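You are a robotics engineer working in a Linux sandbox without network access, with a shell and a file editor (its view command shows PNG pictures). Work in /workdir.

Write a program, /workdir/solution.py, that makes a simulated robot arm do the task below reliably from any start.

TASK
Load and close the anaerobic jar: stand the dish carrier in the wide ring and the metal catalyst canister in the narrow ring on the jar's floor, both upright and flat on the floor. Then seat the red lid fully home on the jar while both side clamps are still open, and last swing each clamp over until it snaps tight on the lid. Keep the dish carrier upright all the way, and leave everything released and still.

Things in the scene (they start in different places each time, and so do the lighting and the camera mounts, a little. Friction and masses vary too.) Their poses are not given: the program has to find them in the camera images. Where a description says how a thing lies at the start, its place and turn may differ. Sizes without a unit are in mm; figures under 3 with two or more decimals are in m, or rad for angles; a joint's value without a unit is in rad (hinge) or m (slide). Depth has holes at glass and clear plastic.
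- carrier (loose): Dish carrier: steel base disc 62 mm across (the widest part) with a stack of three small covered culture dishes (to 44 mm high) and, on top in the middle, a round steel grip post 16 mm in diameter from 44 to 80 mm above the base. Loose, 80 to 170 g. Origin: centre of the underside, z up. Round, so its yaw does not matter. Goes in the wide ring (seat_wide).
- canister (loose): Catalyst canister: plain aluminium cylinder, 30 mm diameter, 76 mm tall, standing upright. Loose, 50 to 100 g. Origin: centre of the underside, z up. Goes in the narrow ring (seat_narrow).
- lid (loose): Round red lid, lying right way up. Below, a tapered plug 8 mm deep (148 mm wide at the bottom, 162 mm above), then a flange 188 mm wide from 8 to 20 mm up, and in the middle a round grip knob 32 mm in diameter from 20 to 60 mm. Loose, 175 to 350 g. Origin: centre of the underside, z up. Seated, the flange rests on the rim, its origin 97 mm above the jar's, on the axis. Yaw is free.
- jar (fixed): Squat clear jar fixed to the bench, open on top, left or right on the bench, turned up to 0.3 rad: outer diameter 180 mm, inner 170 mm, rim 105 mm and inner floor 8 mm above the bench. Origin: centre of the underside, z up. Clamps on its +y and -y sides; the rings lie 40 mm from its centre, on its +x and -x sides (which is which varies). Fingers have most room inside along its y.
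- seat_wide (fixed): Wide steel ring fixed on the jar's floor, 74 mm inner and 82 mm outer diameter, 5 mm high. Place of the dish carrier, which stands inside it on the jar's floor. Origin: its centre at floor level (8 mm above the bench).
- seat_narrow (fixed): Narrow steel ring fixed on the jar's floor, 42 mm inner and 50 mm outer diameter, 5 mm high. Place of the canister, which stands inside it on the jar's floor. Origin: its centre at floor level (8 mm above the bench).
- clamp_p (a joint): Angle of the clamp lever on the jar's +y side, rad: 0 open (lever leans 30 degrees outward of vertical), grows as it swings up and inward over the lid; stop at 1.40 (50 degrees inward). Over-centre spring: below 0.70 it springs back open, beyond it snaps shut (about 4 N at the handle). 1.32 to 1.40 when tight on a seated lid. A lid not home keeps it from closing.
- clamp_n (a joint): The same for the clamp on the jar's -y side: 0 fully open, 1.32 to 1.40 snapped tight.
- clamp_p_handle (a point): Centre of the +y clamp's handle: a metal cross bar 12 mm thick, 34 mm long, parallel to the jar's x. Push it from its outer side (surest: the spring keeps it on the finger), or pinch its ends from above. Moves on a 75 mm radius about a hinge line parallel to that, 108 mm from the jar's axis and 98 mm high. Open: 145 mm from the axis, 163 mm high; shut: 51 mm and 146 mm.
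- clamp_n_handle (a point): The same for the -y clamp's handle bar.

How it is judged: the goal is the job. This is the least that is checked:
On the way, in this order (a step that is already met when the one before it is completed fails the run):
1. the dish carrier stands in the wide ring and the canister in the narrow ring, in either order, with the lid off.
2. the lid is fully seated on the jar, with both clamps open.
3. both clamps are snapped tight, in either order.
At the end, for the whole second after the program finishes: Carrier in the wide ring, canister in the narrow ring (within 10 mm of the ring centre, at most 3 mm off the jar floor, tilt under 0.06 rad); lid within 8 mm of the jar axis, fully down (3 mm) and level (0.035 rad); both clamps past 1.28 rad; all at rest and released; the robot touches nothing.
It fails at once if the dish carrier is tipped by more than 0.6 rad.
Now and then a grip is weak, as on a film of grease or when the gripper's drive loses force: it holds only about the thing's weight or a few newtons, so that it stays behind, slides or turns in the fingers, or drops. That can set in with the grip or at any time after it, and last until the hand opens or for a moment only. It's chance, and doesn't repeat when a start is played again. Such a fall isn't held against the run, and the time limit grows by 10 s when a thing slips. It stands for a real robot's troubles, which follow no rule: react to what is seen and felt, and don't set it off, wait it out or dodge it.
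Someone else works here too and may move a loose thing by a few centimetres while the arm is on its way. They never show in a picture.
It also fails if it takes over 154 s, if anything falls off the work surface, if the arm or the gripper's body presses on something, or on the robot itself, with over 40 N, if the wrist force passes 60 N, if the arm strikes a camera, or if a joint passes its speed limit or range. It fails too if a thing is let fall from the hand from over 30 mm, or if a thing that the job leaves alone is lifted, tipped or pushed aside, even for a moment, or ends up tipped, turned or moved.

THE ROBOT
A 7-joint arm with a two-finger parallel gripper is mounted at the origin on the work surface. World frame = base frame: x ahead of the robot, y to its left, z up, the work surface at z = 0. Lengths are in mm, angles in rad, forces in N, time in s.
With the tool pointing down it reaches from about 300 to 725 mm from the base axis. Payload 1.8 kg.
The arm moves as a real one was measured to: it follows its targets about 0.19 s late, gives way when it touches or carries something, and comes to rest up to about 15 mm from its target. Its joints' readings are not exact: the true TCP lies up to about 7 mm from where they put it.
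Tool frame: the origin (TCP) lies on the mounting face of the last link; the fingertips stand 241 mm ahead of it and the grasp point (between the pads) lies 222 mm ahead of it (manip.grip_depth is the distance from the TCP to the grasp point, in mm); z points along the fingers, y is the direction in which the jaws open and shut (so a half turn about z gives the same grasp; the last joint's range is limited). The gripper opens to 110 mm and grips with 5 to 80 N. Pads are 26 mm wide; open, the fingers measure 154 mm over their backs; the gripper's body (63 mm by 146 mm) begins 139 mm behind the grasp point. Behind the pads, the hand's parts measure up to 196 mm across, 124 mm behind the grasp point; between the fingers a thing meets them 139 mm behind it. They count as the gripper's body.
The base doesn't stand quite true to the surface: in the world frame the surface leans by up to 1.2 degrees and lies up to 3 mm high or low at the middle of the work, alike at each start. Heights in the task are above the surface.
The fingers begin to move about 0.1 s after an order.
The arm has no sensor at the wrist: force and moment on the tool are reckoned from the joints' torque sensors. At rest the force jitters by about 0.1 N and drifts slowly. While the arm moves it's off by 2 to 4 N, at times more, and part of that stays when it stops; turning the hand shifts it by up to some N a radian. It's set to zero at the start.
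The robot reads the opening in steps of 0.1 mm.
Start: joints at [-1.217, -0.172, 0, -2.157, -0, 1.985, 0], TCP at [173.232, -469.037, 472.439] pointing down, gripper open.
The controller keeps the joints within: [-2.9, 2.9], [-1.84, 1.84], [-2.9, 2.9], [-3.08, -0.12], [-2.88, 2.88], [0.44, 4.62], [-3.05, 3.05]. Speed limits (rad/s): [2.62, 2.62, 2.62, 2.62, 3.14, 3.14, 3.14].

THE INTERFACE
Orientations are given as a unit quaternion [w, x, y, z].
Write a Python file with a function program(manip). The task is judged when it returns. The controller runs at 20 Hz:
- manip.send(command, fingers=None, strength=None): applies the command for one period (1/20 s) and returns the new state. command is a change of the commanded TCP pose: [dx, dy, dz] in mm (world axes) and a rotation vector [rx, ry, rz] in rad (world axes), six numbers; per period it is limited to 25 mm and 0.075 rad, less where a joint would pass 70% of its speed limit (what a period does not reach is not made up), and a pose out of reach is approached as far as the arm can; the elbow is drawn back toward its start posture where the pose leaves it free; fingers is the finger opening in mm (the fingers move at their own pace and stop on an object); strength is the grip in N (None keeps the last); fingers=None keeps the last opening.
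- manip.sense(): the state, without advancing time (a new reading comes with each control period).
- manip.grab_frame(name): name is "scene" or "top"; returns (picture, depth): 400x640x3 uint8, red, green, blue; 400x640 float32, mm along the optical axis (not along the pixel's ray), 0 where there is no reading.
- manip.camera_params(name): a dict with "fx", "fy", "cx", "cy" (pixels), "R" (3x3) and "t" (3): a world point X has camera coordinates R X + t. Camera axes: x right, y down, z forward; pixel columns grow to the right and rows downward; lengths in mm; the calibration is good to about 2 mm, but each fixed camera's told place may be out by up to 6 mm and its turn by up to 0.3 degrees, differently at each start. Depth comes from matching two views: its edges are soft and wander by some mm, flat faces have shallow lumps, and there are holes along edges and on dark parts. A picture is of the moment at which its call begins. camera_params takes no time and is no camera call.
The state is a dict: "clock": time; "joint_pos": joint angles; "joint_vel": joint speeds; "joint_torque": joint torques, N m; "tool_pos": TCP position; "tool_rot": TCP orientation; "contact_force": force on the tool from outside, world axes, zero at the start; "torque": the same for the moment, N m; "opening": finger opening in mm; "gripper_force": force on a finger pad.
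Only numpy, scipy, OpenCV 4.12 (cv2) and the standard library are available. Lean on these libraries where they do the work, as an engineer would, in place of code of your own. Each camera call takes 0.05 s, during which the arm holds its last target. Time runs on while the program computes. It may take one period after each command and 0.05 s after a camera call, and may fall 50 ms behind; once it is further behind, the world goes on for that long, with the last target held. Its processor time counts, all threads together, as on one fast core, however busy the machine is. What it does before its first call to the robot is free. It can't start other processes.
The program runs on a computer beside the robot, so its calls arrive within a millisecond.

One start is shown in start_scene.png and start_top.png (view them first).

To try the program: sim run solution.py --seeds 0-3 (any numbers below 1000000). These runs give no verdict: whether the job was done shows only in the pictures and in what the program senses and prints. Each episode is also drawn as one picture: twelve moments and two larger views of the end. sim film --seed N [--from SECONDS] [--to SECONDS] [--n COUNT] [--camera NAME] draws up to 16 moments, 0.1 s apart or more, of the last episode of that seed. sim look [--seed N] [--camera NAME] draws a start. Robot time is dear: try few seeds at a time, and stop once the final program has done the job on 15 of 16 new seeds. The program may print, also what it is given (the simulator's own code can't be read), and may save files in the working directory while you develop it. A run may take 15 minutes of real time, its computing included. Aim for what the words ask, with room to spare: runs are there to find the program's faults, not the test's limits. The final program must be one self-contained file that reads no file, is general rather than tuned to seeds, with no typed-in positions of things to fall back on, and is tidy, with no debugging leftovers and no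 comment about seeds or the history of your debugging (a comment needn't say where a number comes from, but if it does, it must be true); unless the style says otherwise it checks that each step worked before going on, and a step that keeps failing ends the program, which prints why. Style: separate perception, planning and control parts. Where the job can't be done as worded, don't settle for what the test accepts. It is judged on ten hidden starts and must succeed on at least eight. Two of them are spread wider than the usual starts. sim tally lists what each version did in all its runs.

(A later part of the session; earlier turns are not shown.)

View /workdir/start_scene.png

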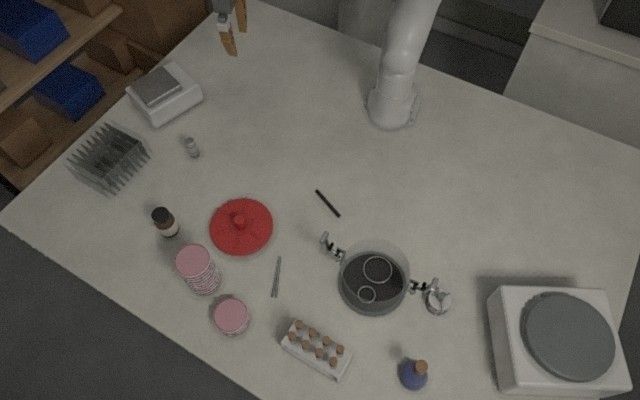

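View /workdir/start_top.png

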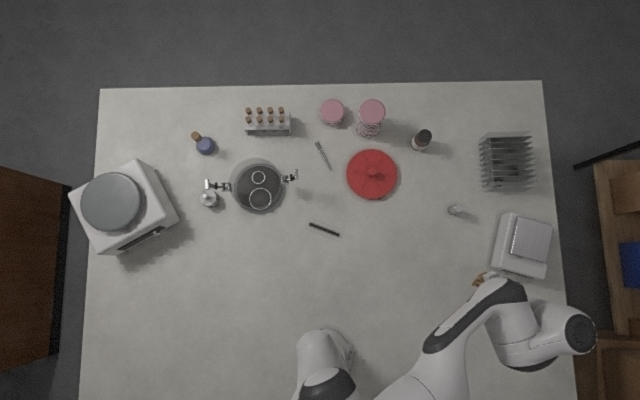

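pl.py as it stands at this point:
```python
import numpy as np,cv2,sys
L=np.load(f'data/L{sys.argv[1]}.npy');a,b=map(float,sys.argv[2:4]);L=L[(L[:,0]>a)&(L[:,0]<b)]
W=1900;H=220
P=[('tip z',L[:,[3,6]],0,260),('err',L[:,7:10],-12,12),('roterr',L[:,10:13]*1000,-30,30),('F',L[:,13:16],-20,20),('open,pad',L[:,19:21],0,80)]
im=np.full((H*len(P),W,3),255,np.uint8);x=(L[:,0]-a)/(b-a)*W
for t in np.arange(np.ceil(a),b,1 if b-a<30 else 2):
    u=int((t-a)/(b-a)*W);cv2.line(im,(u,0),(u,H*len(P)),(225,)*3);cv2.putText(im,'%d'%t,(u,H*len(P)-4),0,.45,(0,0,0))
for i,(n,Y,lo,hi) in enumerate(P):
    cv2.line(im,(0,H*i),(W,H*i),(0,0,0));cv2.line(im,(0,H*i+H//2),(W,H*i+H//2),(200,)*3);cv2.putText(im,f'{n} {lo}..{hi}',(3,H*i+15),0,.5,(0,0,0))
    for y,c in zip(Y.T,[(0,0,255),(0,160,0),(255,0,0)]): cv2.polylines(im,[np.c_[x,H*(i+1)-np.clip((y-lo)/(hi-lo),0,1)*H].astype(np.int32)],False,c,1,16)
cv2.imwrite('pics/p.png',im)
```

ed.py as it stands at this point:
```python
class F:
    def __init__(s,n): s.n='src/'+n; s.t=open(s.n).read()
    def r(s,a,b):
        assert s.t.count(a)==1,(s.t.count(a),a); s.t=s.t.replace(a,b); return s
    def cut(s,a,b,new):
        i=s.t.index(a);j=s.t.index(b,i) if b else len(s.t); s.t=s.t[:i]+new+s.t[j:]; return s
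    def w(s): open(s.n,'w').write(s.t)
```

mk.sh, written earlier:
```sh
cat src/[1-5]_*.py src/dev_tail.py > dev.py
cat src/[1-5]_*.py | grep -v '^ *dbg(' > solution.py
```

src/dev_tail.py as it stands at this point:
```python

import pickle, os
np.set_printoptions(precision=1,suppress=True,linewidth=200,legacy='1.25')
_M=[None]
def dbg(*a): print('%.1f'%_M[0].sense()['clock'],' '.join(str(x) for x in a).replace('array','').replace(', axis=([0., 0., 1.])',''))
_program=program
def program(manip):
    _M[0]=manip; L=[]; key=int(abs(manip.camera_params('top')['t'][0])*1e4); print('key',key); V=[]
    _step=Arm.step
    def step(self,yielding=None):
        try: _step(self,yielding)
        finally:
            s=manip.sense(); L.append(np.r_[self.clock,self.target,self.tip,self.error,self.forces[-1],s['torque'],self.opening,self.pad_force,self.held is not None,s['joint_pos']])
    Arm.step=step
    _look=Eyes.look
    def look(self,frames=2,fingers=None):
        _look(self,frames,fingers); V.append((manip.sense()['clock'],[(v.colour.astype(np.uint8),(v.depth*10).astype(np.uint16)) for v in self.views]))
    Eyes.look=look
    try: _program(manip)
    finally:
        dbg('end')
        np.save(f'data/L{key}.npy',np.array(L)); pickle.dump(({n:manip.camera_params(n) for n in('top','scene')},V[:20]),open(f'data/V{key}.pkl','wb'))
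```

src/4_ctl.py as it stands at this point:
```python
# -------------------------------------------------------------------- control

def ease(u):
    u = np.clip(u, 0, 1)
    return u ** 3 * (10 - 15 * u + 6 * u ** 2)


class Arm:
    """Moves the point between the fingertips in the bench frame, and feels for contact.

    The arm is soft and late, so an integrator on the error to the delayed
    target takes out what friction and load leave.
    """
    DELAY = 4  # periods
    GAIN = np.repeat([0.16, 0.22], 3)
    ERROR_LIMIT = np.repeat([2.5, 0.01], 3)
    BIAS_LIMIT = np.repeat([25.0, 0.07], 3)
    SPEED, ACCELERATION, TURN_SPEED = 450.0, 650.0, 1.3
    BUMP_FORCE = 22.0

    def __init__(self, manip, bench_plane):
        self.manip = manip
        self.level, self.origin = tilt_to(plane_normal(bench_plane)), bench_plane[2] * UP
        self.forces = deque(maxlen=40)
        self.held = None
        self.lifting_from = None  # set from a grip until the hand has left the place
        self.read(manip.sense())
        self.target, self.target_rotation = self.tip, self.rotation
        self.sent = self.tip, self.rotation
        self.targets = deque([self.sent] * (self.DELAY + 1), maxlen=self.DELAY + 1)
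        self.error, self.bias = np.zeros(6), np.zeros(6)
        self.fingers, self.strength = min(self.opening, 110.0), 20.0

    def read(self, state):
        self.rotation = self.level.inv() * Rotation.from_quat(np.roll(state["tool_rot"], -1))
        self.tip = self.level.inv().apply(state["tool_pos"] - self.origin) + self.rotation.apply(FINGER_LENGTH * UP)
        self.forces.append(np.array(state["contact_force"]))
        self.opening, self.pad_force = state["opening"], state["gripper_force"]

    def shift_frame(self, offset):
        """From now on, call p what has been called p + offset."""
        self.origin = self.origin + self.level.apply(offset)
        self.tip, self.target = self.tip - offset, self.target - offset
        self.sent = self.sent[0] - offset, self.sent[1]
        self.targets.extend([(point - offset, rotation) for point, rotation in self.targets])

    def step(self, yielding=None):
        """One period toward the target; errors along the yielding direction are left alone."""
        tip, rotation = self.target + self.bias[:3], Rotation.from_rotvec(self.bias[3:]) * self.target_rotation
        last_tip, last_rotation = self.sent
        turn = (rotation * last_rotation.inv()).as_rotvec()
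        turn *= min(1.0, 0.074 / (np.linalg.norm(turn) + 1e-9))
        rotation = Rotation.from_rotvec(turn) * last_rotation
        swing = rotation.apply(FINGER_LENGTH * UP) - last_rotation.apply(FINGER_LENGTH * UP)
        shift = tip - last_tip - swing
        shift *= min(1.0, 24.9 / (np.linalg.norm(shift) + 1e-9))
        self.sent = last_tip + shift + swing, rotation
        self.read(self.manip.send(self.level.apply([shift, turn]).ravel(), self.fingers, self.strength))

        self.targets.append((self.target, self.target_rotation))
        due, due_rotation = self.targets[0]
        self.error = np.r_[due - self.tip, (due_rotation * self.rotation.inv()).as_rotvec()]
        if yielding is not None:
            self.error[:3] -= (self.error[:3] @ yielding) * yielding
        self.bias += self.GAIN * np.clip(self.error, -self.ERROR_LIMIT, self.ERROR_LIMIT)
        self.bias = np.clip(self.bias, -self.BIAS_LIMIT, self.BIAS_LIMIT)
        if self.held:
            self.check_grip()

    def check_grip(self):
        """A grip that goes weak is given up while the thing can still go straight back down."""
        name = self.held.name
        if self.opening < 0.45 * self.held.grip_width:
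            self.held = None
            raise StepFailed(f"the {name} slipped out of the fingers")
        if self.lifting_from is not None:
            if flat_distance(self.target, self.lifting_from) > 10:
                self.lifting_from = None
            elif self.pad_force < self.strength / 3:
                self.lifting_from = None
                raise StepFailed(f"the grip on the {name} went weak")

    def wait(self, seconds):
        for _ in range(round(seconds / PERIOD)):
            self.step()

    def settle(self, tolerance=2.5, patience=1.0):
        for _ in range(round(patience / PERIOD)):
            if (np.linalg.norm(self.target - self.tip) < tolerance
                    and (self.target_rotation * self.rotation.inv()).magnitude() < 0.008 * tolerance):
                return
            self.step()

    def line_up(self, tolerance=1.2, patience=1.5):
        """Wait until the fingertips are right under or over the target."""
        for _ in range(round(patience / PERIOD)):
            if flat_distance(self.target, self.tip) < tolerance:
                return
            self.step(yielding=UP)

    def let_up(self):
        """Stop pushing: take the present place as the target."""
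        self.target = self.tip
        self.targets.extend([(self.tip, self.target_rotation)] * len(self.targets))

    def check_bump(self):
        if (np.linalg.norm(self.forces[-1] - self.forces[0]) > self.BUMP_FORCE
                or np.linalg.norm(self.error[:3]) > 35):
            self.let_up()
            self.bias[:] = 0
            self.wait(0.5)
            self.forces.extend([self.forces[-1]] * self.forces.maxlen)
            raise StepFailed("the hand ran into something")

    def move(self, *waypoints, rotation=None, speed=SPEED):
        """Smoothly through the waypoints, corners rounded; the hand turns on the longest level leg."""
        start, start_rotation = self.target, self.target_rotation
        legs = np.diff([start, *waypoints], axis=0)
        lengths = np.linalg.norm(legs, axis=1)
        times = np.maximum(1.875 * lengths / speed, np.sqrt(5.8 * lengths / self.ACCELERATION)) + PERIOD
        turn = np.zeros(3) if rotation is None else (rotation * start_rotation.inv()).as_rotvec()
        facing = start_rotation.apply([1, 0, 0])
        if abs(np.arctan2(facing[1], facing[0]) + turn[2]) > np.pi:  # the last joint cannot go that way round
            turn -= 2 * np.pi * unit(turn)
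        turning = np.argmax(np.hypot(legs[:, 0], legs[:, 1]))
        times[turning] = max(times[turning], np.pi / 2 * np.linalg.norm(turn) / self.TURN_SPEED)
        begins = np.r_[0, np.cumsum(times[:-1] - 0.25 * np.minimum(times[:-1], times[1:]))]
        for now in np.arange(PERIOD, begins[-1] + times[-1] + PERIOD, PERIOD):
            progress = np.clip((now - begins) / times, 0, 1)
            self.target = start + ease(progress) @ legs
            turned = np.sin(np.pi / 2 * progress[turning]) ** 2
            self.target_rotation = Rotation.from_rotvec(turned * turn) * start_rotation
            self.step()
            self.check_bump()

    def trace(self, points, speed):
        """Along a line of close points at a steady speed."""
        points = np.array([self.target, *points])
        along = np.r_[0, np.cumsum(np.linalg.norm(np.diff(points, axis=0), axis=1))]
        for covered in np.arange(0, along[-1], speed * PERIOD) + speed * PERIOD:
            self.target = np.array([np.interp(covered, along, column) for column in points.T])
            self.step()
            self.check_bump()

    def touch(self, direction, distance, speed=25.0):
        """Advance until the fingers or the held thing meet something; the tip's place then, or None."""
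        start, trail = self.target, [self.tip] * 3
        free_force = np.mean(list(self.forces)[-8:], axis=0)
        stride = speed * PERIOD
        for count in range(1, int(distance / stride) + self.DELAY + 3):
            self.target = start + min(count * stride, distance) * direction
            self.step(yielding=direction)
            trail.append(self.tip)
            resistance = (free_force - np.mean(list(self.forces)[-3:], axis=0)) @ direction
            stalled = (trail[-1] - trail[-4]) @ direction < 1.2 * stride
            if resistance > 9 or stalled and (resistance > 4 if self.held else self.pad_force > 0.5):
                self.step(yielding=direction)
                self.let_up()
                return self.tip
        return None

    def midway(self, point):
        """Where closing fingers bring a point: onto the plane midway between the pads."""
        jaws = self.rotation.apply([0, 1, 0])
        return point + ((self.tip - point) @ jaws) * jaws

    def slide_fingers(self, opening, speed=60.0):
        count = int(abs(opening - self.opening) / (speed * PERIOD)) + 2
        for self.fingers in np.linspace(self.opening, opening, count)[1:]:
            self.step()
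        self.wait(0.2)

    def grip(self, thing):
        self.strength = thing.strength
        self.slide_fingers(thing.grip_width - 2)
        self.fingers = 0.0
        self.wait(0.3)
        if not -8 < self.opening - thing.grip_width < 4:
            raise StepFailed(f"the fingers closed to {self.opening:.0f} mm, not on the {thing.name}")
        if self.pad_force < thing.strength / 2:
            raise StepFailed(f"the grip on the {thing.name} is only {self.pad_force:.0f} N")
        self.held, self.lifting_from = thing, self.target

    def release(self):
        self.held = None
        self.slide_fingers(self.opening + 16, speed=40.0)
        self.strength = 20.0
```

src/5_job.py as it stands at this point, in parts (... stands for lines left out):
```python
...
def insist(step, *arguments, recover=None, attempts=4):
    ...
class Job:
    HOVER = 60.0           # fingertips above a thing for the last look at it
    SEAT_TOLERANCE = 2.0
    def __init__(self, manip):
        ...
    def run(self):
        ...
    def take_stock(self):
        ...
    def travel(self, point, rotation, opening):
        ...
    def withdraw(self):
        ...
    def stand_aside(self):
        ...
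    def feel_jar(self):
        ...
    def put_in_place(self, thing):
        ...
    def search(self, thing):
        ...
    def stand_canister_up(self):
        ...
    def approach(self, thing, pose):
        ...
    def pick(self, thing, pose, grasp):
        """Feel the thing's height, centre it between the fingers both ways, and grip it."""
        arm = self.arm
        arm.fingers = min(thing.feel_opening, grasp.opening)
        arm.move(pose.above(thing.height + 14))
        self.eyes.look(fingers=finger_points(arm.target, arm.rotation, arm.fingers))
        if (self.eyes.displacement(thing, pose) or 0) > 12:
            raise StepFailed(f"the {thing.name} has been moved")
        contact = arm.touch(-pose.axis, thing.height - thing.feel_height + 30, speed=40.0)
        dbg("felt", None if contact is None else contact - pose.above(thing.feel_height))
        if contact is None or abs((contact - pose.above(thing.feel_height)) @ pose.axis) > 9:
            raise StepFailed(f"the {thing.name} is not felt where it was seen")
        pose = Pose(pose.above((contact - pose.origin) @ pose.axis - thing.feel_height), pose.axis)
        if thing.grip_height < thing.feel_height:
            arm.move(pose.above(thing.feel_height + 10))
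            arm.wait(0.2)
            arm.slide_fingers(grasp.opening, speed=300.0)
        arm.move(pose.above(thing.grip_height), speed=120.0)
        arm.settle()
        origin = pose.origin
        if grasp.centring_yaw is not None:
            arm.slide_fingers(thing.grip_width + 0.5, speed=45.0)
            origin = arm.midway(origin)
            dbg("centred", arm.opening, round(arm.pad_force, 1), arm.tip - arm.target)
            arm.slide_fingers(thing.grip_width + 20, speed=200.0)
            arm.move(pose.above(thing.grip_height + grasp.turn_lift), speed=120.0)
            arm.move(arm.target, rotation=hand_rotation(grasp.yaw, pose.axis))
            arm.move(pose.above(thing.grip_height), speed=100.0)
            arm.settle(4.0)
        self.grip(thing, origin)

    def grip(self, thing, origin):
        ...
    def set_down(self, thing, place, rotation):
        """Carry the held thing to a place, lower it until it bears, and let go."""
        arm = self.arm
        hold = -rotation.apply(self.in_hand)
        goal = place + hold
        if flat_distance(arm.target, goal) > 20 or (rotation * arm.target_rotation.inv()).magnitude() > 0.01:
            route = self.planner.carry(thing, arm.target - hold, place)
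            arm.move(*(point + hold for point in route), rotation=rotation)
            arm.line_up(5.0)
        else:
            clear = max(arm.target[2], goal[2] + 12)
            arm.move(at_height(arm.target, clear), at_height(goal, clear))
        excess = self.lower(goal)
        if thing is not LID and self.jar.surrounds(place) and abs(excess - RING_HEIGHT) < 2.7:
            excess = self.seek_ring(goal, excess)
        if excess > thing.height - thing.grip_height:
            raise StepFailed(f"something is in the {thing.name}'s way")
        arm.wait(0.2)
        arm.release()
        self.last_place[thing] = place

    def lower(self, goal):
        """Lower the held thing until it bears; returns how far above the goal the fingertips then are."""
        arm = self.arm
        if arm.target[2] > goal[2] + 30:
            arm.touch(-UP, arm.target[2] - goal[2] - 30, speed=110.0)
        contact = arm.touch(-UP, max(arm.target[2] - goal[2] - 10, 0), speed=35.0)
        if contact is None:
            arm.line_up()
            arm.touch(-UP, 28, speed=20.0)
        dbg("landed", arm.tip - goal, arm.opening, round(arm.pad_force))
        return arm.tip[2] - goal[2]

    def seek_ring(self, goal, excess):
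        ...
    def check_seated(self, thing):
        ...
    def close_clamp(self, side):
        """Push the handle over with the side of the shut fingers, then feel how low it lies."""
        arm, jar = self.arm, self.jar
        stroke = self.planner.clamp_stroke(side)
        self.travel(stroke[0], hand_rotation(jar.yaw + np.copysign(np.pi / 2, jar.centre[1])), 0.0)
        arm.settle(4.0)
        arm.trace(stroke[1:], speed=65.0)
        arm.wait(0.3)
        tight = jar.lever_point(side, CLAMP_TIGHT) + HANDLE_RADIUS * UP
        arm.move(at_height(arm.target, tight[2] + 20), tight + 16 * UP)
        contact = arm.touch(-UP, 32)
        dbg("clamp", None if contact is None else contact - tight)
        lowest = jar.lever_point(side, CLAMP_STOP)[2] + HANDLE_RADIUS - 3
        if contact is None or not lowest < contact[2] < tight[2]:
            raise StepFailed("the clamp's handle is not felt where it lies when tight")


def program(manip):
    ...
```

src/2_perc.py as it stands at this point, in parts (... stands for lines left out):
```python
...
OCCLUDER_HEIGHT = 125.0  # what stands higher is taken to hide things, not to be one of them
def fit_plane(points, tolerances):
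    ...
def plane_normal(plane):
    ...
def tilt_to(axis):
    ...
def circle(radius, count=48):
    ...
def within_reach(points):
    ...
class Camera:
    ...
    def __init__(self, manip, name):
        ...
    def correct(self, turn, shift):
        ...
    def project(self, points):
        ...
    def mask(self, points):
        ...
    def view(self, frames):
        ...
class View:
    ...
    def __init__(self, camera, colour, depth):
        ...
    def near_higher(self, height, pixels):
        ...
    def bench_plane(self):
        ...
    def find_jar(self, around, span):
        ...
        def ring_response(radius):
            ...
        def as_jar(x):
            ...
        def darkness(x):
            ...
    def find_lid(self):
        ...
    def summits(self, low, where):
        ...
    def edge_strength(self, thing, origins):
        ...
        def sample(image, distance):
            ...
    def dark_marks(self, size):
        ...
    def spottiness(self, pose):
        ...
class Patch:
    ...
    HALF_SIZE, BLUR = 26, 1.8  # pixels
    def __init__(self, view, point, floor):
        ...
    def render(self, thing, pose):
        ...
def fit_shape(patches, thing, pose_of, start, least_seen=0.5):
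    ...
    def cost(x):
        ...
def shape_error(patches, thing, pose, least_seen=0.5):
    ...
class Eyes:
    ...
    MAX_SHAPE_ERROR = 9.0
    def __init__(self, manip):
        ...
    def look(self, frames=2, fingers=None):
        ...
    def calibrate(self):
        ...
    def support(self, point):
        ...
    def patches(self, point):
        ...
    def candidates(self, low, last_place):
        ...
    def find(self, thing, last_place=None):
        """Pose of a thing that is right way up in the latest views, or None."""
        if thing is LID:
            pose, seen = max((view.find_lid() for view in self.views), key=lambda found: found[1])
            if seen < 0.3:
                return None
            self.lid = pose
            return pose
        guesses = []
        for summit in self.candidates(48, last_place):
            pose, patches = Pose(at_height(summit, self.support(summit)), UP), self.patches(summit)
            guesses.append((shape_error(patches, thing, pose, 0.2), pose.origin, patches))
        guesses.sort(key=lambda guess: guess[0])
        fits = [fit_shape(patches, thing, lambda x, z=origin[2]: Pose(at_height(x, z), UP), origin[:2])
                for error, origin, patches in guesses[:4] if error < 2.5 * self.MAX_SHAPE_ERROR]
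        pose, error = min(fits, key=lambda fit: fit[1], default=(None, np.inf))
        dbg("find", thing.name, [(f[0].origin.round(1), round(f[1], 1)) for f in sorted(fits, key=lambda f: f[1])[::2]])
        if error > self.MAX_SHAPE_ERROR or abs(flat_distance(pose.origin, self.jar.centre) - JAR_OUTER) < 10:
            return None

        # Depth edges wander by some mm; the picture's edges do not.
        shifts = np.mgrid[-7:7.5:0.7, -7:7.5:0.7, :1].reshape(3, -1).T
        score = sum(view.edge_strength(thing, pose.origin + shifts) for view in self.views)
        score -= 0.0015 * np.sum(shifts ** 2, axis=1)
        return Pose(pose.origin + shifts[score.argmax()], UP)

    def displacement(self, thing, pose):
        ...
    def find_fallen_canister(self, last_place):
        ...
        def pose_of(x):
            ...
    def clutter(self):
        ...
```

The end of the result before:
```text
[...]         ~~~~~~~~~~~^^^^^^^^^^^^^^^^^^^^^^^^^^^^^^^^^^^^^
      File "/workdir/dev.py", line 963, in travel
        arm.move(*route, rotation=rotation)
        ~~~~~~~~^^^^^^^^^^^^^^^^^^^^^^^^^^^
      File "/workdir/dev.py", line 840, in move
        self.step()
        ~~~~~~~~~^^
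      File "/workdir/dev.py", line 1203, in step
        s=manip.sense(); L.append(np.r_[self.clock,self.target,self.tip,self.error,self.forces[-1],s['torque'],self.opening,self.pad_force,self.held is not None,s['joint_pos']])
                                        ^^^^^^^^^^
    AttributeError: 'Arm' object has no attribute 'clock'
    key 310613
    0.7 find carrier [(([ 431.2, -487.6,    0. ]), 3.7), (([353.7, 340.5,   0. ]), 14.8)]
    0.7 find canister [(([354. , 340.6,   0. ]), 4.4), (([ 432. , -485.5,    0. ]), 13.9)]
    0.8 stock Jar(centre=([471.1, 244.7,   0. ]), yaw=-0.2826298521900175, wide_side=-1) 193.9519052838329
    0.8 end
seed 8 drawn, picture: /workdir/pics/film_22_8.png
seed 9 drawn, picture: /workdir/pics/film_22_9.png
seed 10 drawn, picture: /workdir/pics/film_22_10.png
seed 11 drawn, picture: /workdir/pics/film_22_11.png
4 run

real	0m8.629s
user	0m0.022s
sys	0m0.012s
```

```bash
cd /workdir; sed -i "s/np.r_\[self.clock/np.r_[s['clock']/" src/dev_tail.py; sh mk.sh; wc -l src/*; sim run dev.py --seeds 8-11
```

```text
  140 src/1_head.py
  402 src/2_perc.py
  165 src/3_plan.py
  189 src/4_ctl.py
  294 src/5_job.py
   22 src/dev_tail.py
 1212 total
seed 8: ran (107.73 s, 0.43 s of it while the program computed)
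  peaks (forces smoothed over 0.04 s; joint_speed as a share of its limit): {'wrist_N': 8.92, 'joint_speed': 0.64}; upsets: ['carrier was moved 16 mm at 44.9 s']
  printed:
    key 154176
    0.6 find carrier [(([ 442.1, -357.3,    0. ]), 4.0), (([473.7, 421. ,   0. ]), 14.6)]
    0.7 find canister [(([480.8, 420.1,   0. ]), 3.9), (([ 792.1, -142.2,    0. ]), 12.7)]
    0.8 stock Jar(centre=([455.3, 276. ,   0. ]), yaw=0.17173025884963752, wide_side=1) 193.9519052838329
    15.7 offset [3.1 2.4] 2.9 1.2 [ -9.3 -32. ]
    19.2 displ [-0.6  2.   0. ] 4.1
    19.2 approach canister Pose(origin=([481.5, 418.7,   0. ])) 2.136336730566379 [ 0.7 50.   nan  0. ]
    20.1 displ [-0.2  0.6  0. ] 2.5
    20.9 felt [ 2.2 -2.7  0.5]
    24.2 gripped 27.378 40 [ 1.6  1.3 32.8]
    31.3 landed [2.4 2.4 4.8] 27.378 40
    33.5 landed [-0.   0.8  5. ] 27.378 40
    37.7 landed [ 4.   2.4 -0. ] 27.378 40
    41.0 top [-2.6  0.6  0.6]
    45.5 displ [10.  12.2  0. ] 4.4
    45.5 approach carrier Pose(origin=([ 442.8, -355.9,    0. ])) 15.82382299775378 [ 0.2 46.   1.7  0. ]
    45.8 find carrier [(([ 454.5, -341.4,    0. ]), 3.9), (([405.6, 270.4,   8. ]), 17.0)]
    47.8 displ [0.1 2.5 0. ] 4.8
    47.8 approach carrier Pose(origin=([ 454.5, -344.2,    0. ])) 2.5420713936259025 [ 0.2 46.   1.7  0. ]
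    48.7 displ [-4.1  1.9  0. ] 3.6
    50.3 felt [ 1.1 -0.2 -1.2]
    52.5 centred 16.614 0.1 [-0.  -0.3  1. ]
    55.7 gripped 12.636 50 [ 2.9  0.3 48.6]
    64.2 landed [0.3 0.3 0.3] 12.636 50
    67.3 top [0.2 0.5 0.1]
    71.2 approach lid Pose(origin=([596. , -98.6,   0. ])) 0.8476876775167939 [ 0.2 64.   1.7  0. ]
    73.8 felt [ 0.7  1.2 -1. ]
    76.0 centred 32.643 0.3 [-0.6 -0.1  0.7]
    79.2 gripped 27.729 61 [ 0.4 -0.  24.8]
    87.1 landed [2.3 0.8 0.5] 27.846 47
    90.3 top [ 0.8  0.5 -0.4]
    97.5 clamp [-1.5 -0.5 -4.5]
    105.2 clamp [ 2.4  0.9 -6. ]
    The jar is loaded, closed and clamped.
    106.4 end
seed 9: ran (104.81 s, 0.41 s of it while the program computed)
  peaks (forces smoothed over 0.04 s; joint_speed as a share of its limit): {'wrist_N': 9.53, 'joint_speed': 0.58}; upsets: ['carrier was moved 22 mm at 39.6 s']
  printed:
    key 257516
    0.6 find carrier [(([412. , 296.2,   0. ]), 4.3), (([ 381.8, -285.2,    0. ]), 14.2)]
    0.7 find canister [(([ 389.6, -279.7,    0. ]), 5.2), (([417.1, 602.1,   0. ]), 13.9)]
    0.7 stock Jar(centre=([ 555.8, -100.6,    0. ]), yaw=0.16413408459479184, wide_side=-1) 193.9519052838329
    14.2 offset [ 0.6 -5.5] 5.2 1.5 [  3.5 -35.1]
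    18.2 displ [-1. -1.  0.] 4.6
    18.2 approach canister Pose(origin=([ 386.8, -279. ,    0. ])) 1.3673270018114148 [ 0.2 60.  -1.4  0. ]
    19.1 displ [-0.  -0.8  0. ] 3.4
    19.8 felt [ 2.5 -1.1  0.6]
    23.6 centred 30.654 0.1 [ 1.8 -0.8 -0.2]
    26.8 gripped 27.378 40 [-1.  -0.2 33.5]
    33.1 landed [ 1.  -0.1 -0. ] 27.378 40
    36.3 top [-3.  -0.   0.2]
    40.2 displ [-21.7  -7.9   0. ] 5.6
    40.2 approach carrier Pose(origin=([412.7, 294.1,   0. ])) 23.054820129640703 [ 0.2 46.   1.7  0. ]
    40.5 find carrier [(([596.8, -96.2,   8. ]), 12.8)]
    43.7 find carrier [(([393. , 284.3,   0. ]), 4.2), (([595.7, -99.6,   8. ]), 12.3)]
    46.4 displ [-2.7  4.5  0. ] 4.0
    46.4 approach carrier Pose(origin=([393.7, 281.5,   0. ])) 5.20528882371394 [ 0.2 46.   1.7  0. ]
    47.3 displ [-4.3  4.5  0. ] 3.8
    48.9 felt [ 2.2  1.9 -0.9]
    51.1 centred 16.614 0.1 [-0.   0.9  0.5]
    54.3 gripped 12.636 50 [ 0.3  0.1 48.8]
    61.4 landed [ 1.2  0.5 -0. ] 12.636 50
    64.6 top [-1.9  0.5 -0.1]
    68.4 approach lid Pose(origin=([605.7, 172.3,   0. ])) 1.0358804767569854 [ 0.2 64.   1.7  0. ]
    71.1 felt [ 1.1  0.7 -0.8]
    73.2 centred 32.643 0.3 [-0.2 -0.1  1. ]
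    76.4 gripped 29.016000000000002 60 [-0.9 -0.3 23.4]
    84.6 landed [ 2.1 -1.  -0.1] 29.016000000000002 60
    87.7 top [ 1.2 -0.7 -0.2]
    95.5 clamp [ 3.3  0.2 -4.5]
    102.3 clamp [-1.2  1.1 -3.9]
    The jar is loaded, closed and clamped.
    103.5 end
seed 10: ran (101.11 s, 0.36 s of it while the program computed)
  peaks (forces smoothed over 0.04 s; joint_speed as a share of its limit): {'wrist_N': 9.27, 'joint_speed': 0.57}
  printed:
    key 101037
    0.6 find carrier [(([ 406.7, -494.4,    0. ]), 4.6), (([455.8, 425.6,   0. ]), 14.9)]
    0.7 find canister [(([456.8, 425.7,   0. ]), 4.0), (([ 409.6, -489.9,    0. ]), 12.6)]
    0.8 stock Jar(centre=([588.2, 125.9,   0. ]), yaw=-0.2123720490972914, wide_side=-1) 193.9519052838329
    15.1 offset [ 4.5 -2.6] 4.3 1.0 [ 10.1 -33.4]
    19.2 displ [2.4 0.8 0. ] 4.8
    19.2 approach canister Pose(origin=([455.4, 425.7,   0. ])) 2.5430175150539913 [-0.2 60.   1.4  0. ]
    20.1 displ [ 2.8 -0.3  0. ] 4.5
    20.9 felt [ 2.2 -0.3 -0.6]
    24.6 centred 30.654 0.0 [ 1.2  1.7 -0.8]
    27.8 gripped 27.378 40 [-1.8  0.3 33.9]
    34.8 landed [ 1.5 -0.   0.1] 27.378 40
    38.0 top [-1.2  0.5  0.3]
    42.6 displ [-2.4 -0.1  0. ] 4.1
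    42.6 approach carrier Pose(origin=([ 408.1, -494.4,    0. ])) 2.3625005267914685 [-0.2 46.   1.4  0. ]
    43.5 displ [-1.3 -0.4  0. ] 3.4
    45.1 felt [ 0.7 -0.9  1.9]
    47.2 centred 16.614 0.1 [-0.5  0.3  0.6]
    50.4 gripped 12.753 50 [ 0.8 -0.5 47.3]
    58.6 landed [ 1.4 -1.2 -0.3] 12.753 50
    61.7 top [-1.4 -1.3 -0.1]
    65.5 approach lid Pose(origin=([ 544.6, -127.4,    0. ])) 1.7154095379460472 [-0.2 64.   1.4  0. ]
    68.1 felt [0.6 0.1 0.5]
    70.3 centred 32.643 0.3 [ 0.1 -0.7  0.8]
    73.5 gripped 29.016000000000002 60 [ 0.4 -0.2 24.5]
    80.4 landed [ 0.7 -1.  -0.5] 27.378 60
    83.6 top [-0.6 -1.1 -0.6]
    90.8 clamp [-1.6 -0.3 -5.4]
    98.6 clamp [-0.1  0.6 -6.1]
    The jar is loaded, closed and clamped.
    99.8 end
seed 11: ran (98.06 s, 0.36 s of it while the program computed)
  peaks (forces smoothed over 0.04 s; joint_speed as a share of its limit): {'wrist_N': 9.02, 'joint_speed': 0.59}
  printed:
    key 310613
    0.6 find carrier [(([ 431.6, -487.1,    0. ]), 3.9), (([353.6, 340.5,   0. ]), 14.9)]
    0.7 find canister [(([353.9, 340.4,   0. ]), 4.3), (([ 433.2, -483.6,    0. ]), 14.2)]
    0.8 stock Jar(centre=([471.1, 244.7,   0. ]), yaw=-0.2825215044274463, wide_side=-1) 193.9519052838329
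    16.3 offset [9.8 3.7] -0.3 1.0 [  7.8 -32.9]
    19.7 displ [ 1.2 -1.7  0. ] 2.9
    19.7 approach canister Pose(origin=([353.2, 340.4,   0. ])) 2.08762397377295 [-0.3 50.   nan  0. ]
    20.6 displ [ 3.1 -0.4  0. ] 2.5
    21.4 felt [ 2.4  1.3 -0.1]
    24.5 gripped 27.261 40 [-0.  -0.1 34. ]
    29.9 landed [0.8 1.4 0.3] 27.261 40
    33.0 top [0.  1.6 0.6]
    37.9 displ [-3.  -3.9  0. ] 3.2
    37.9 approach carrier Pose(origin=([ 433.7, -482.9,    0. ])) 4.911618684581898 [-0.3 46.   1.3  0. ]
    38.8 displ [-4.5 -6.7  0. ] 3.2
    40.5 felt [ 0.8 -0.9 -0.7]
    42.6 centred 16.614 0.1 [-0.6  0.3  0.3]
    45.8 gripped 12.753 50 [ 0.6 -0.5 47.8]
    54.0 landed [ 1.4  0.8 -0.4] 12.753 50
    57.4 top [-1.2  0.  -0. ]
    61.2 approach lid Pose(origin=([538.1, -38. ,   0. ])) 2.2733632459536106 [-0.3 64.   1.3  0. ]
    63.8 felt [ 1.   0.1 -0. ]
    66.0 centred 32.643 0.4 [0.3 0.2 0.7]
    69.2 gripped 28.899 60 [-0.4  0.  25. ]
    77.5 landed [1.7 1.4 0.1] 28.899 60
    80.7 top [1.4 1.5 0.1]
    87.8 clamp [-2.1 -1.  -3.3]
    95.6 clamp [ 1.5 -1.7 -4.6]
    The jar is loaded, closed and clamped.
    96.8 end
seed 8 drawn, picture: /workdir/pics/film_26_8.png
seed 9 drawn, picture: /workdir/pics/film_26_9.png
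seed 10 drawn, picture: /workdir/pics/film_26_10.png
seed 11 drawn, picture: /workdir/pics/film_26_11.png
4 run
```

```bash
cd /workdir; python3 pl.py 154176 24 39; cp pics/p.png pics/a.png; python3 pl.py 154176 78 106; sim film --seed 8 --from 79 --to 88 --n 8
```

View /workdir/pics/a.png

View /workdir/pics/p.png

```text
picture: /workdir/pics/part_0_8.png
```

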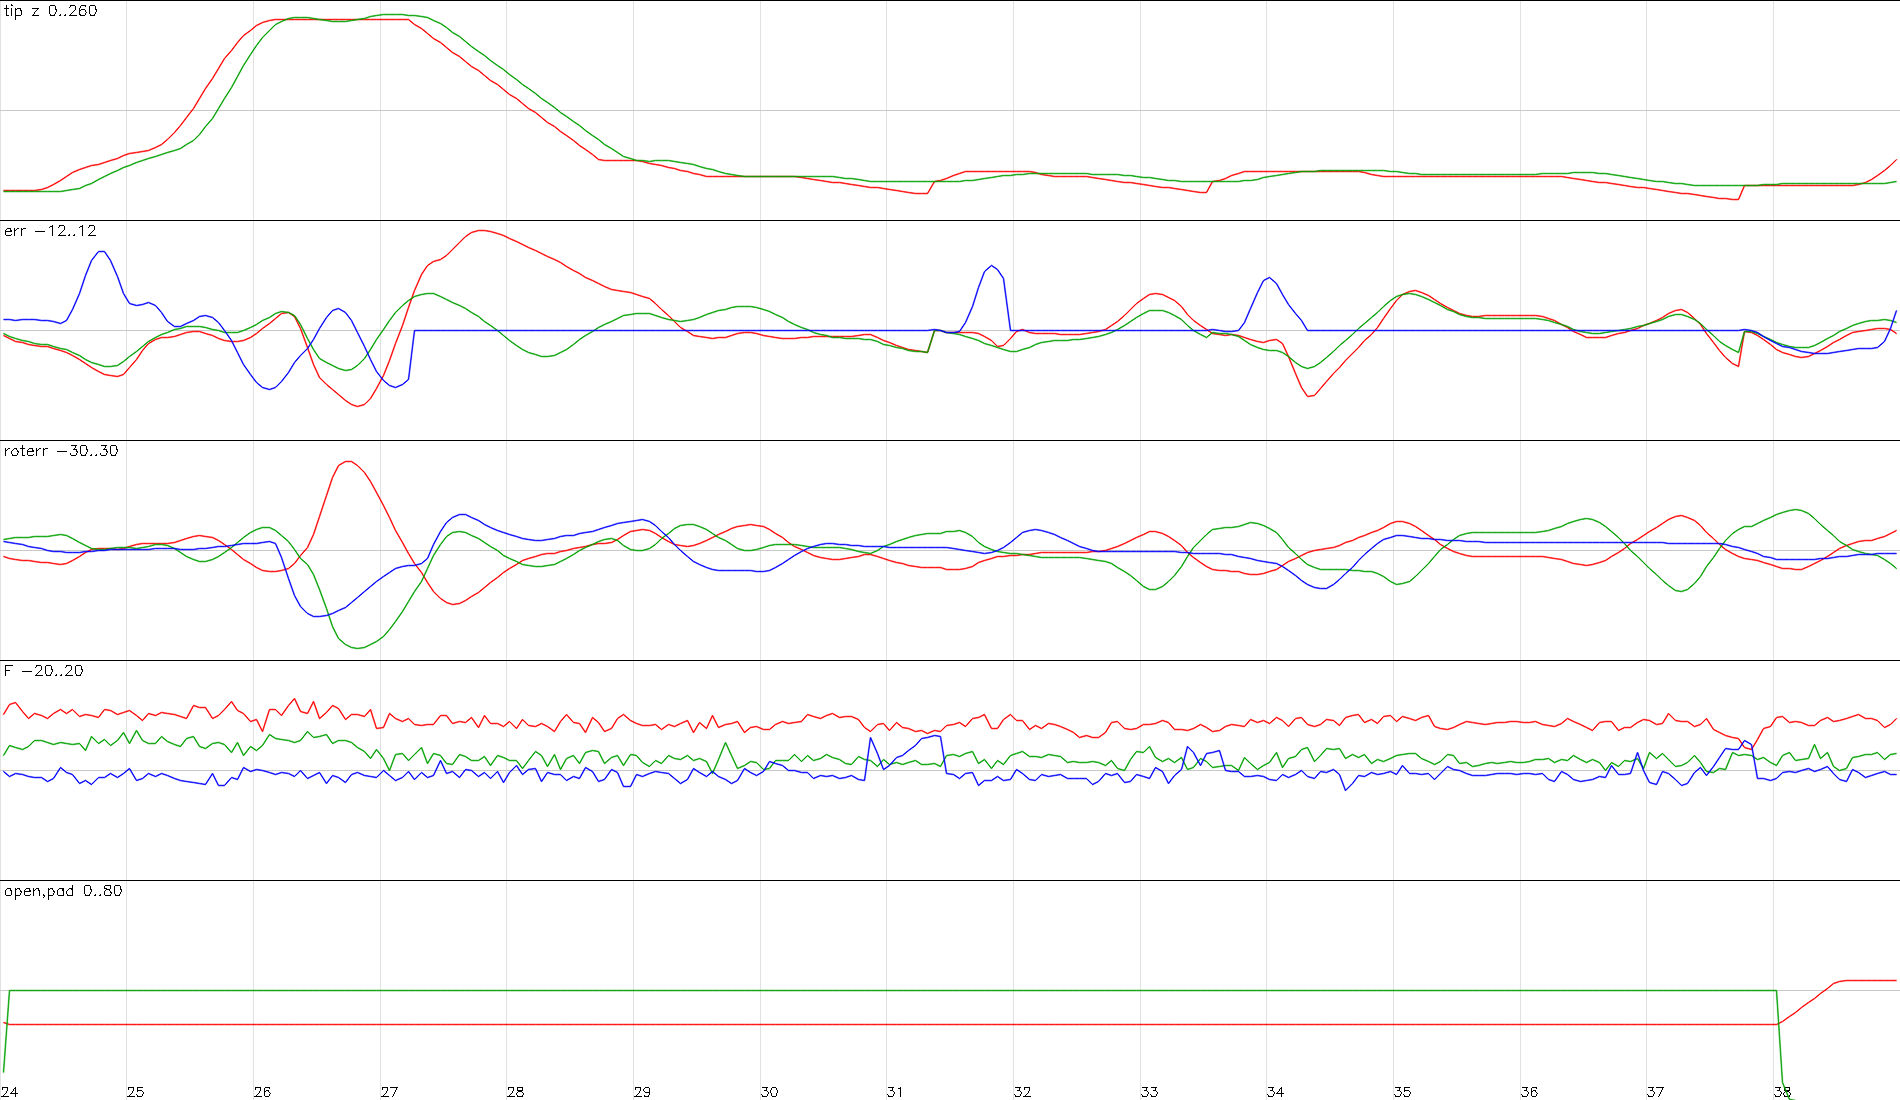

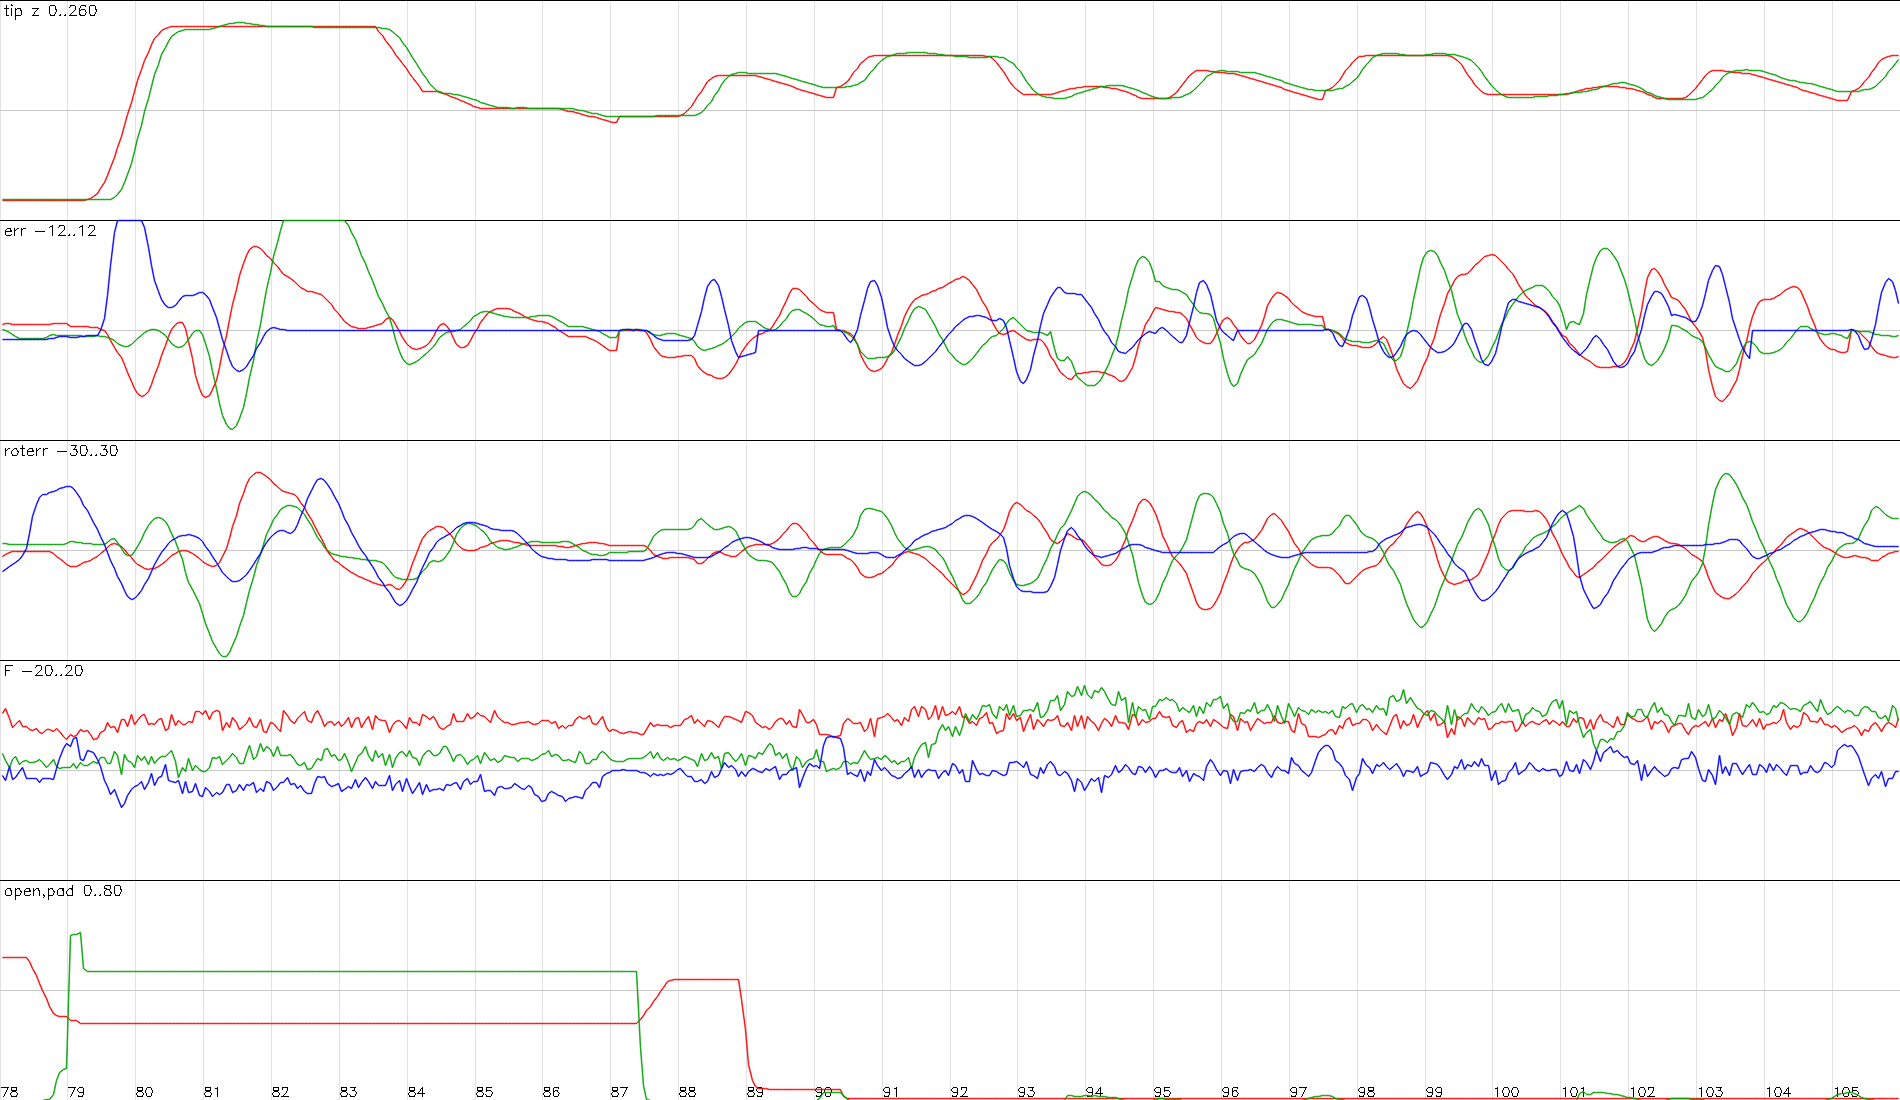

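```bash
cd /workdir; python3 - <<'E'
import numpy as np
np.set_printoptions(precision=0,suppress=True,linewidth=200)
for k in(154176,310613,101037):
    L=np.load(f'data/L{k}.npy');C=np.repeat([2.5,.01],3);B=np.cumsum(np.repeat([.16,.22],3)*np.clip(L[:,7:13],-C,C),0)*[1,1,1,1e3,1e3,1e3]
    print(k,abs(B).max(0),abs(L[:,7:10]).max(0),'q',100*L[:,22:].min(0),100*L[:,22:].max(0));print(B[::80].T)
E
```

```text
154176 [12. 11. 10. 32. 33. 37.] [20. 16. 19.] q [-122.  -79.  -76. -268.  -21.  188. -249.] [  72.   45.   65. -163.   33.  256.   52.]
[[ -0.   2.  -3.  -3.  -2.  -1.  -5.   5.   1.   4.  -1.   3.   3.  -2. -11.   3.  -8.  -4.   1.   1.   2.   8.  -1.  -6.  -3.   1.]
 [ -0.   1.   3.   3.  -3.   3.  -0.   1.  -0.   3.   5.  -2.  -2.   2.  -4.   1.   0.   9.  -4.   2.  -5.   7.   6.  -8.  -6.   6.]
 [  0.  -2.   4.   4.   5.   2.   7.   2.   5.   8.   2.  -0.  -0.   2.   4.   5.   5.  -0.   3.  -1.   6.   6.   3.   5.   5.  -0.]
 [ -0.  -5.  19.  21.   9.   6.   4.   6.   5.   2.  15.   4.  -7.  -2. -13.  -2.   9.   6. -15.   2.  28.  14.  20.   5. -12.  14.]
 [  0. -14. -14.  -9.  16.   9.  17. -16. -13.  -3.   6. -13. -17.  -3. -15. -17.  19.  -8.  -3.  -9.  -4. -10.  -2.  12.   3.  -2.]
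 [  0.  -4. -15.   7.  13. -15.  12.  22.  18.  15.  13.  11.  -1. -12. -25.  -5.  12.  32.  -7. -25.  -5.  13.   3.  12.  16. -16.]]
310613 [14. 10. 11. 37. 36. 37.] [19. 13. 18.] q [-122.  -74.  -55. -264.   -8.  182. -222.] [  72.   50.   68. -153.   33.  255.  104.]
[[  0.   3.   2.  -5.   1.   2.  -2.   3.   2.   6.  -4.   1.  -5.   4.  -2.   1.  -6.  -2.   4.   1.  -2.  -5.  -5.   5.]
 [ -0.   1.   2.   3.  -1.   1.   3.   4.  -0.  -1.  -1.  -1.  -2.   1.   5.   3.  -3.  -3.   2.   6.   4.  -0.  -2.  -1.]
 [ -0.  -2.   4.   4.   1.  -1.   2.   3.   4.   1.   8.  -1.   3.   4.   3.   1.   7.   2.   7.   6.   3.   3.  -0.   5.]
 [ -0.  -4.  19.  28.   9.   0.   8.  13.  -5.  18.  -5.  -5.  14.  -3.  10.  12. -13.  -9.  -7.  22.   1.  14. -15. -27.]
 [ -0. -16. -13. -13.  -1. -18.   2. -11.  -9.  -6.  12.   0.  -1. -19.   2. -13.   6.  -3. -30. -14.  24.   2. -24.  -4.]
 [ -0.  -4. -14.  15.  12.  -8. -14.   3.  -5.  21.  -7.  -6. -10.  -1. -13.  11.  -5.   4.  -9.  -1.   8.  10.  19.  -4.]]
101037 [14. 10. 13. 36. 34. 36.] [20. 19. 11.] q [-122.  -49.  -34. -248.  -12.  184. -232.] [  88.   49.   56. -144.   18.  248.   94.]
[[ -0.   3.   0.  -1.  -5.   0.  -2.  -1.   6.  -4.  -2.  -1.   0.  -9.   3.  -2.   4.  -4.  -4.   3.  -3.   6.  -7.   3.   1.]
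 [  0.  -2.   2.   5.   4.   1.   2.  -3.   2.  -3.   5.  -4.   2.  -5.   0.   5.   2.  -3.  -1.  -2.   3.  -4.  -0.   2.   3.]
 [ -0.   2.   6.   5.   1.   0.   3.   4.   3.   3.  -1.   3.  -2.   3.   5.   4.   1.   8.   5.   7.   8.   3.   5.   3.   5.]
 [  0. -15.  12.   5.  18.   2.  -1. -21.  -0. -12.   5. -14.   3.  -4.  -4.  18.  11. -12.  -4. -13.  14. -19.  17.   4.  -4.]
 [  0. -25. -16. -15.  15.   5.  14.   1. -14.   3.  -8.   4.  -1. -16. -18. -12. -24.  10.   5. -24.  13.   3.   5. -16.   7.]
 [ -0.  -7. -17.  14.   2.  -3.  13. -12.  -6.  -7.  23.  -5. -33. -23.  -5.   9.  11.  -3.  13.  -9.   6.  33.  13. -19. -10.]]
```

```bash
cd /workdir; python3 - <<'E'
from ed import F
f=F('4_ctl.py')
f.r("        self.bias += self.GAIN * np.clip(self.error, -self.ERROR_LIMIT, self.ERROR_LIMIT)\n","""        # Errors during a fast crossing pass by themselves, and are not worth storing up.
        calm = 1 / (1 + (flat_distance(self.targets[1][0], due) / PERIOD / 90) ** 4)
        self.bias += calm * self.GAIN * np.clip(self.error, -self.ERROR_LIMIT, self.ERROR_LIMIT)
""")
f.r("np.repeat([2.5, 0.01], 3)","np.repeat([3.2, 0.01], 3)")
f.cut("    def line_up","    def let_up",'''    def line_up(self, tolerance, patience=1.5):
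        """Wait until the fingertips stay right under or over the target."""
        steady = 0
        for _ in range(round(patience / PERIOD)):
            steady = steady + 1 if flat_distance(self.target, self.tip) < tolerance else 0
            if steady == 3:
                return
            self.step(yielding=UP)

''')
f.w()
f=F('5_job.py')
f.r("arm.line_up()","arm.line_up(1.6)")
f.r("        arm.move(pose.above(thing.height + 14))\n","        arm.line_up(5.0)\n        arm.move(pose.above(thing.height + 14))\n")
f.r("HANDLE_RADIUS - 3","HANDLE_RADIUS - 6")
f.w()
F('2_perc.py').r("self.candidates(48, last_place)","self.candidates(0.7 * thing.shape[0][2], last_place)").w()
f=F('dev_tail.py')
f.r("        try: _step(self,yielding)","""        if INJ.get(key) and self.held and self.held.name==INJ[key][0][0]:
            N[0]+=1
            if N[0]>INJ[key][0][1]*20: self.fingers=self.held.grip_width+4
            if N[0]>INJ[key][0][1]*20+6: self.fingers=0.; INJ[key].pop(0); N[0]=0; dbg('INJECTED',self.tip)
        try: _step(self,yielding)""")
f.r("_M=[None]\n","_M=[None];N=[0]\nINJ=eval(open('inj.txt').read())\n").w()
E
echo "{85736:[('canister',2.0)],306632:[('lid',2.5)],194748:[('canister',4.6),('carrier',4.0)]}" > inj.txt; sh mk.sh; sim run dev.py --seeds 0,1,4
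```

```text
seed 0: ran (36.46 s, 0.56 s of it while the program computed)
  peaks (forces smoothed over 0.04 s; joint_speed as a share of its limit): {'wrist_N': 9.34, 'joint_speed': 0.44}
  printed:
    key 85736
    0.6 find carrier [(([478.9, 350.7,   0. ]), 4.7), (([ 524. , -335.6,    0. ]), 14.6)]
    0.7 find canister [(([ 526.6, -328.1,    0. ]), 4.6), (([482.2, 350.7,   0. ]), 14.5)]
    0.8 stock Jar(centre=([510.9, 171.8,   0. ]), yaw=-0.2949410521749818, wide_side=1) 193.9519052838329
    16.2 offset [ 7.2 -0.4] -4.0 0.1 [ -7.7 -32.2]
    20.4 displ [ 2.2 -6.6  0. ] 5.1
    20.4 approach canister Pose(origin=([ 522.4, -325.3,    0. ])) 6.982179552905255 [-1.1 60.   0.5  0. ]
    21.4 displ [ 1.4 -6.6  0. ] 3.6
    22.2 felt [1.9 2.1 1.2]
    25.4 centred 30.654 0.0 [ 2.  -1.7 -0.7]
    28.6 gripped 27.378 40 [-2.3  4.1 33.4]
    30.9 INJECTED [503.7 -79.5 240.3]
    put_in_place, attempt 1: the canister slipped out of the fingers
    31.4 find canister []
    put_in_place, attempt 2: the hand ran into something
    32.3 find canister []
    35.0 find canister []
    35.1 fallen 12 [(Pose(origin=([435. , -15.1,  15. ]), axis=([-0.3,  1. ,  0. ])), 3.760867084133218), (Pose(origin=([432.6, -16.6,  14.9]), axis=([-0.2,  1. ,  0.1])), 4.111272668670067), (Pose(origin=([434.8, -15. ,  15. ]), axis=([-0.3,  1. ,  0. ])), 3.8535921281562318), (Pose(origin=([435.3, -14.8,  15. ]), axis=([-0.3,  1. ,  0. ])), 3.7318739315861493)]
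    35.1 spots [[25.6, 37.2], [60.0, 46.2]]
    Stopped: the canister has fallen where the hand cannot stand it up
    35.1 end
seed 1: ran (119.28 s, 0.43 s of it while the program computed)
  peaks (forces smoothed over 0.04 s; joint_speed as a share of its limit): {'wrist_N': 8.89, 'joint_speed': 0.56}
  printed:
    key 306632
    0.6 find carrier [(([ 482.9, -297.9,    0. ]), 3.9), (([466.2, 389.6,   0. ]), 14.5)]
    0.7 find canister [(([468.5, 389.9,   0. ]), 4.8), (([ 487.8, -292.1,    0. ]), 13.5)]
    0.8 stock Jar(centre=([590.4, -62.7,   0. ]), yaw=0.26891337920869424, wide_side=-1) 193.9519052838329
    14.1 offset [ 3.8 -8.5] 8.0 1.7 [  5.5 -33.2]
    18.4 displ [0.8 1.9 0. ] 4.7
    18.4 approach canister Pose(origin=([468.5, 389.2,   0. ])) 2.109181364320059 [ 0.3 60.   1.8  0. ]
    19.5 displ [0.5 1.9 0. ] 2.5
    20.3 felt [ 2.6  0.  -1.9]
    23.3 centred 30.654 0.0 [-0.5 -0.9 -0.8]
    26.5 gripped 27.378 40 [ 0.6  0.  33.9]
    put_in_place, attempt 1: the grip on the canister went weak
    29.3 landed [ -0.7  -0.6 -13.2] 28.314 9
    31.8 find canister [(([463.4, 388.6,   0. ]), 4.4)]
    34.0 displ [-2.2  0.1  0. ] 4.8
    34.0 approach canister Pose(origin=([464.1, 387.9,   0. ])) 2.199434693272393 [ 0.3 60.   1.8  0. ]
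    35.0 displ [-2.5  1.2  0. ] 3.2
    35.8 felt [ 1.4  0.9 -2.7]
    38.8 centred 30.654 0.1 [-0.3 -1.2 -1.1]
    42.0 gripped 26.325000000000003 40 [ 0.8  0.1 33.8]
    49.8 landed [ 0.   0.4 -1.3] 27.026999999999997 27
    53.0 top [-0.9  0.5 -0.4]
    56.7 displ [-0.9 -0.4  0. ] 4.7
    56.7 approach carrier Pose(origin=([ 482.9, -296.5,    0. ])) 0.9904439429760054 [ 0.3 46.   1.8  0. ]
    57.7 displ [-0.8 -4.2  0. ] 5.1
    59.3 felt [ 0.8 -0.4 -0.3]
    61.5 centred 16.614 0.0 [0.7 0.2 0.6]
    64.7 gripped 10.647 50 [ 0.2 -0.1 48.1]
    70.9 landed [ 0.5 -0.7 -1.2] 10.647 50
    74.0 top [-2.8 -0.1 -1.2]
    77.8 approach lid Pose(origin=([512.1, 254.6,   0. ])) 1.435344439020652 [ 0.3 64.   1.8  0. ]
    80.6 felt [ 0.4 -0.1 -2.5]
    82.8 centred 32.643 0.2 [0.3 0.7 0.8]
    86.0 gripped 27.378 60 [-0.8 -0.3 24.2]
    88.8 INJECTED [583.4 -68.9 229. ]
    put_in_place, attempt 1: the lid slipped out of the fingers
    89.9 approach lid Pose(origin=([585.9, -70.1, 102.1])) 0.3553029269151202 [ 0.3 52.   nan  0. ]
    92.8 felt [ 2.9  2.  -3.3]
    94.9 gripped 27.144 60 [ 2.9  1.4 25.4]
    99.4 landed [1.2 1.  4.8] 27.144 60
    102.5 top [ 1.4  1.4 -0.7]
    110.0 clamp [ 1.4 -0.6 -6.1]
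    116.8 clamp [-0.8  1.9 -4.9]
    The jar is loaded, closed and clamped.
    118.0 end
seed 4: ran (40.28 s, 0.57 s of it while the program computed)
  peaks (forces smoothed over 0.04 s; joint_speed as a share of its limit): {'wrist_N': 8.4, 'joint_speed': 0.39}
  printed:
    key 194748
    0.6 find carrier [(([595.5, 388.6,   0. ]), 4.5), (([532.2, -27.9,   0. ]), 14.1)]
    0.7 find canister [(([ 463.2, -433.3,    0. ]), 5.2), (([595.7, 388.1,   0. ]), 14.9)]
    0.8 stock Jar(centre=([558.7,  71.6,   0. ]), yaw=-0.2500135719295753, wide_side=-1) 193.9519052838329
    15.3 offset [9.5 0.2] 2.8 0.2 [  8.6 -33.4]
    19.6 displ [-0.6 -0.7  0. ] 4.0
    19.6 approach canister Pose(origin=([ 463.2, -434.7,    0. ])) 0.9205105268963267 [ 0.  60.  -1.6 30. ]
    20.6 displ [-0.7 -1.3  0. ] 3.6
    21.4 felt [ 1.8 -0.5 -0.2]
    24.5 centred 30.654 0.1 [ 1.3 -1.3 -1. ]
    28.9 gripped 27.378 40 [-1.4  0.2 31.7]
    33.8 INJECTED [597.4  61.7 138.6]
    put_in_place, attempt 1: the canister slipped out of the fingers
    35.3 find canister []
    38.8 find canister []
    38.9 fallen 36 [(Pose(origin=([591.1,  90.1,  23. ]), axis=([-0.7,  0.7,  0.1])), 4.223344999088945), (Pose(origin=([591.1,  89.6,  23. ]), axis=([-0.7,  0.7,  0. ])), 4.5444825593156395), (Pose(origin=([590.9,  89.2,  23. ]), axis=([-0.7,  0.7,  0. ])), 4.518721809179687), (Pose(origin=([591.6,  89.4,  23. ]), axis=([-0.7,  0.7,  0. ])), 4.488520864436204)]
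    38.9 spots [[8.8, 31.4], [16.2, 45.7]]
    Stopped: the canister has fallen where the hand cannot stand it up
    38.9 end
seed 0 drawn, picture: /workdir/pics/film_29_0.png
seed 1 drawn, picture: /workdir/pics/film_29_1.png
seed 4 drawn, picture: /workdir/pics/film_29_4.png
3 run
```

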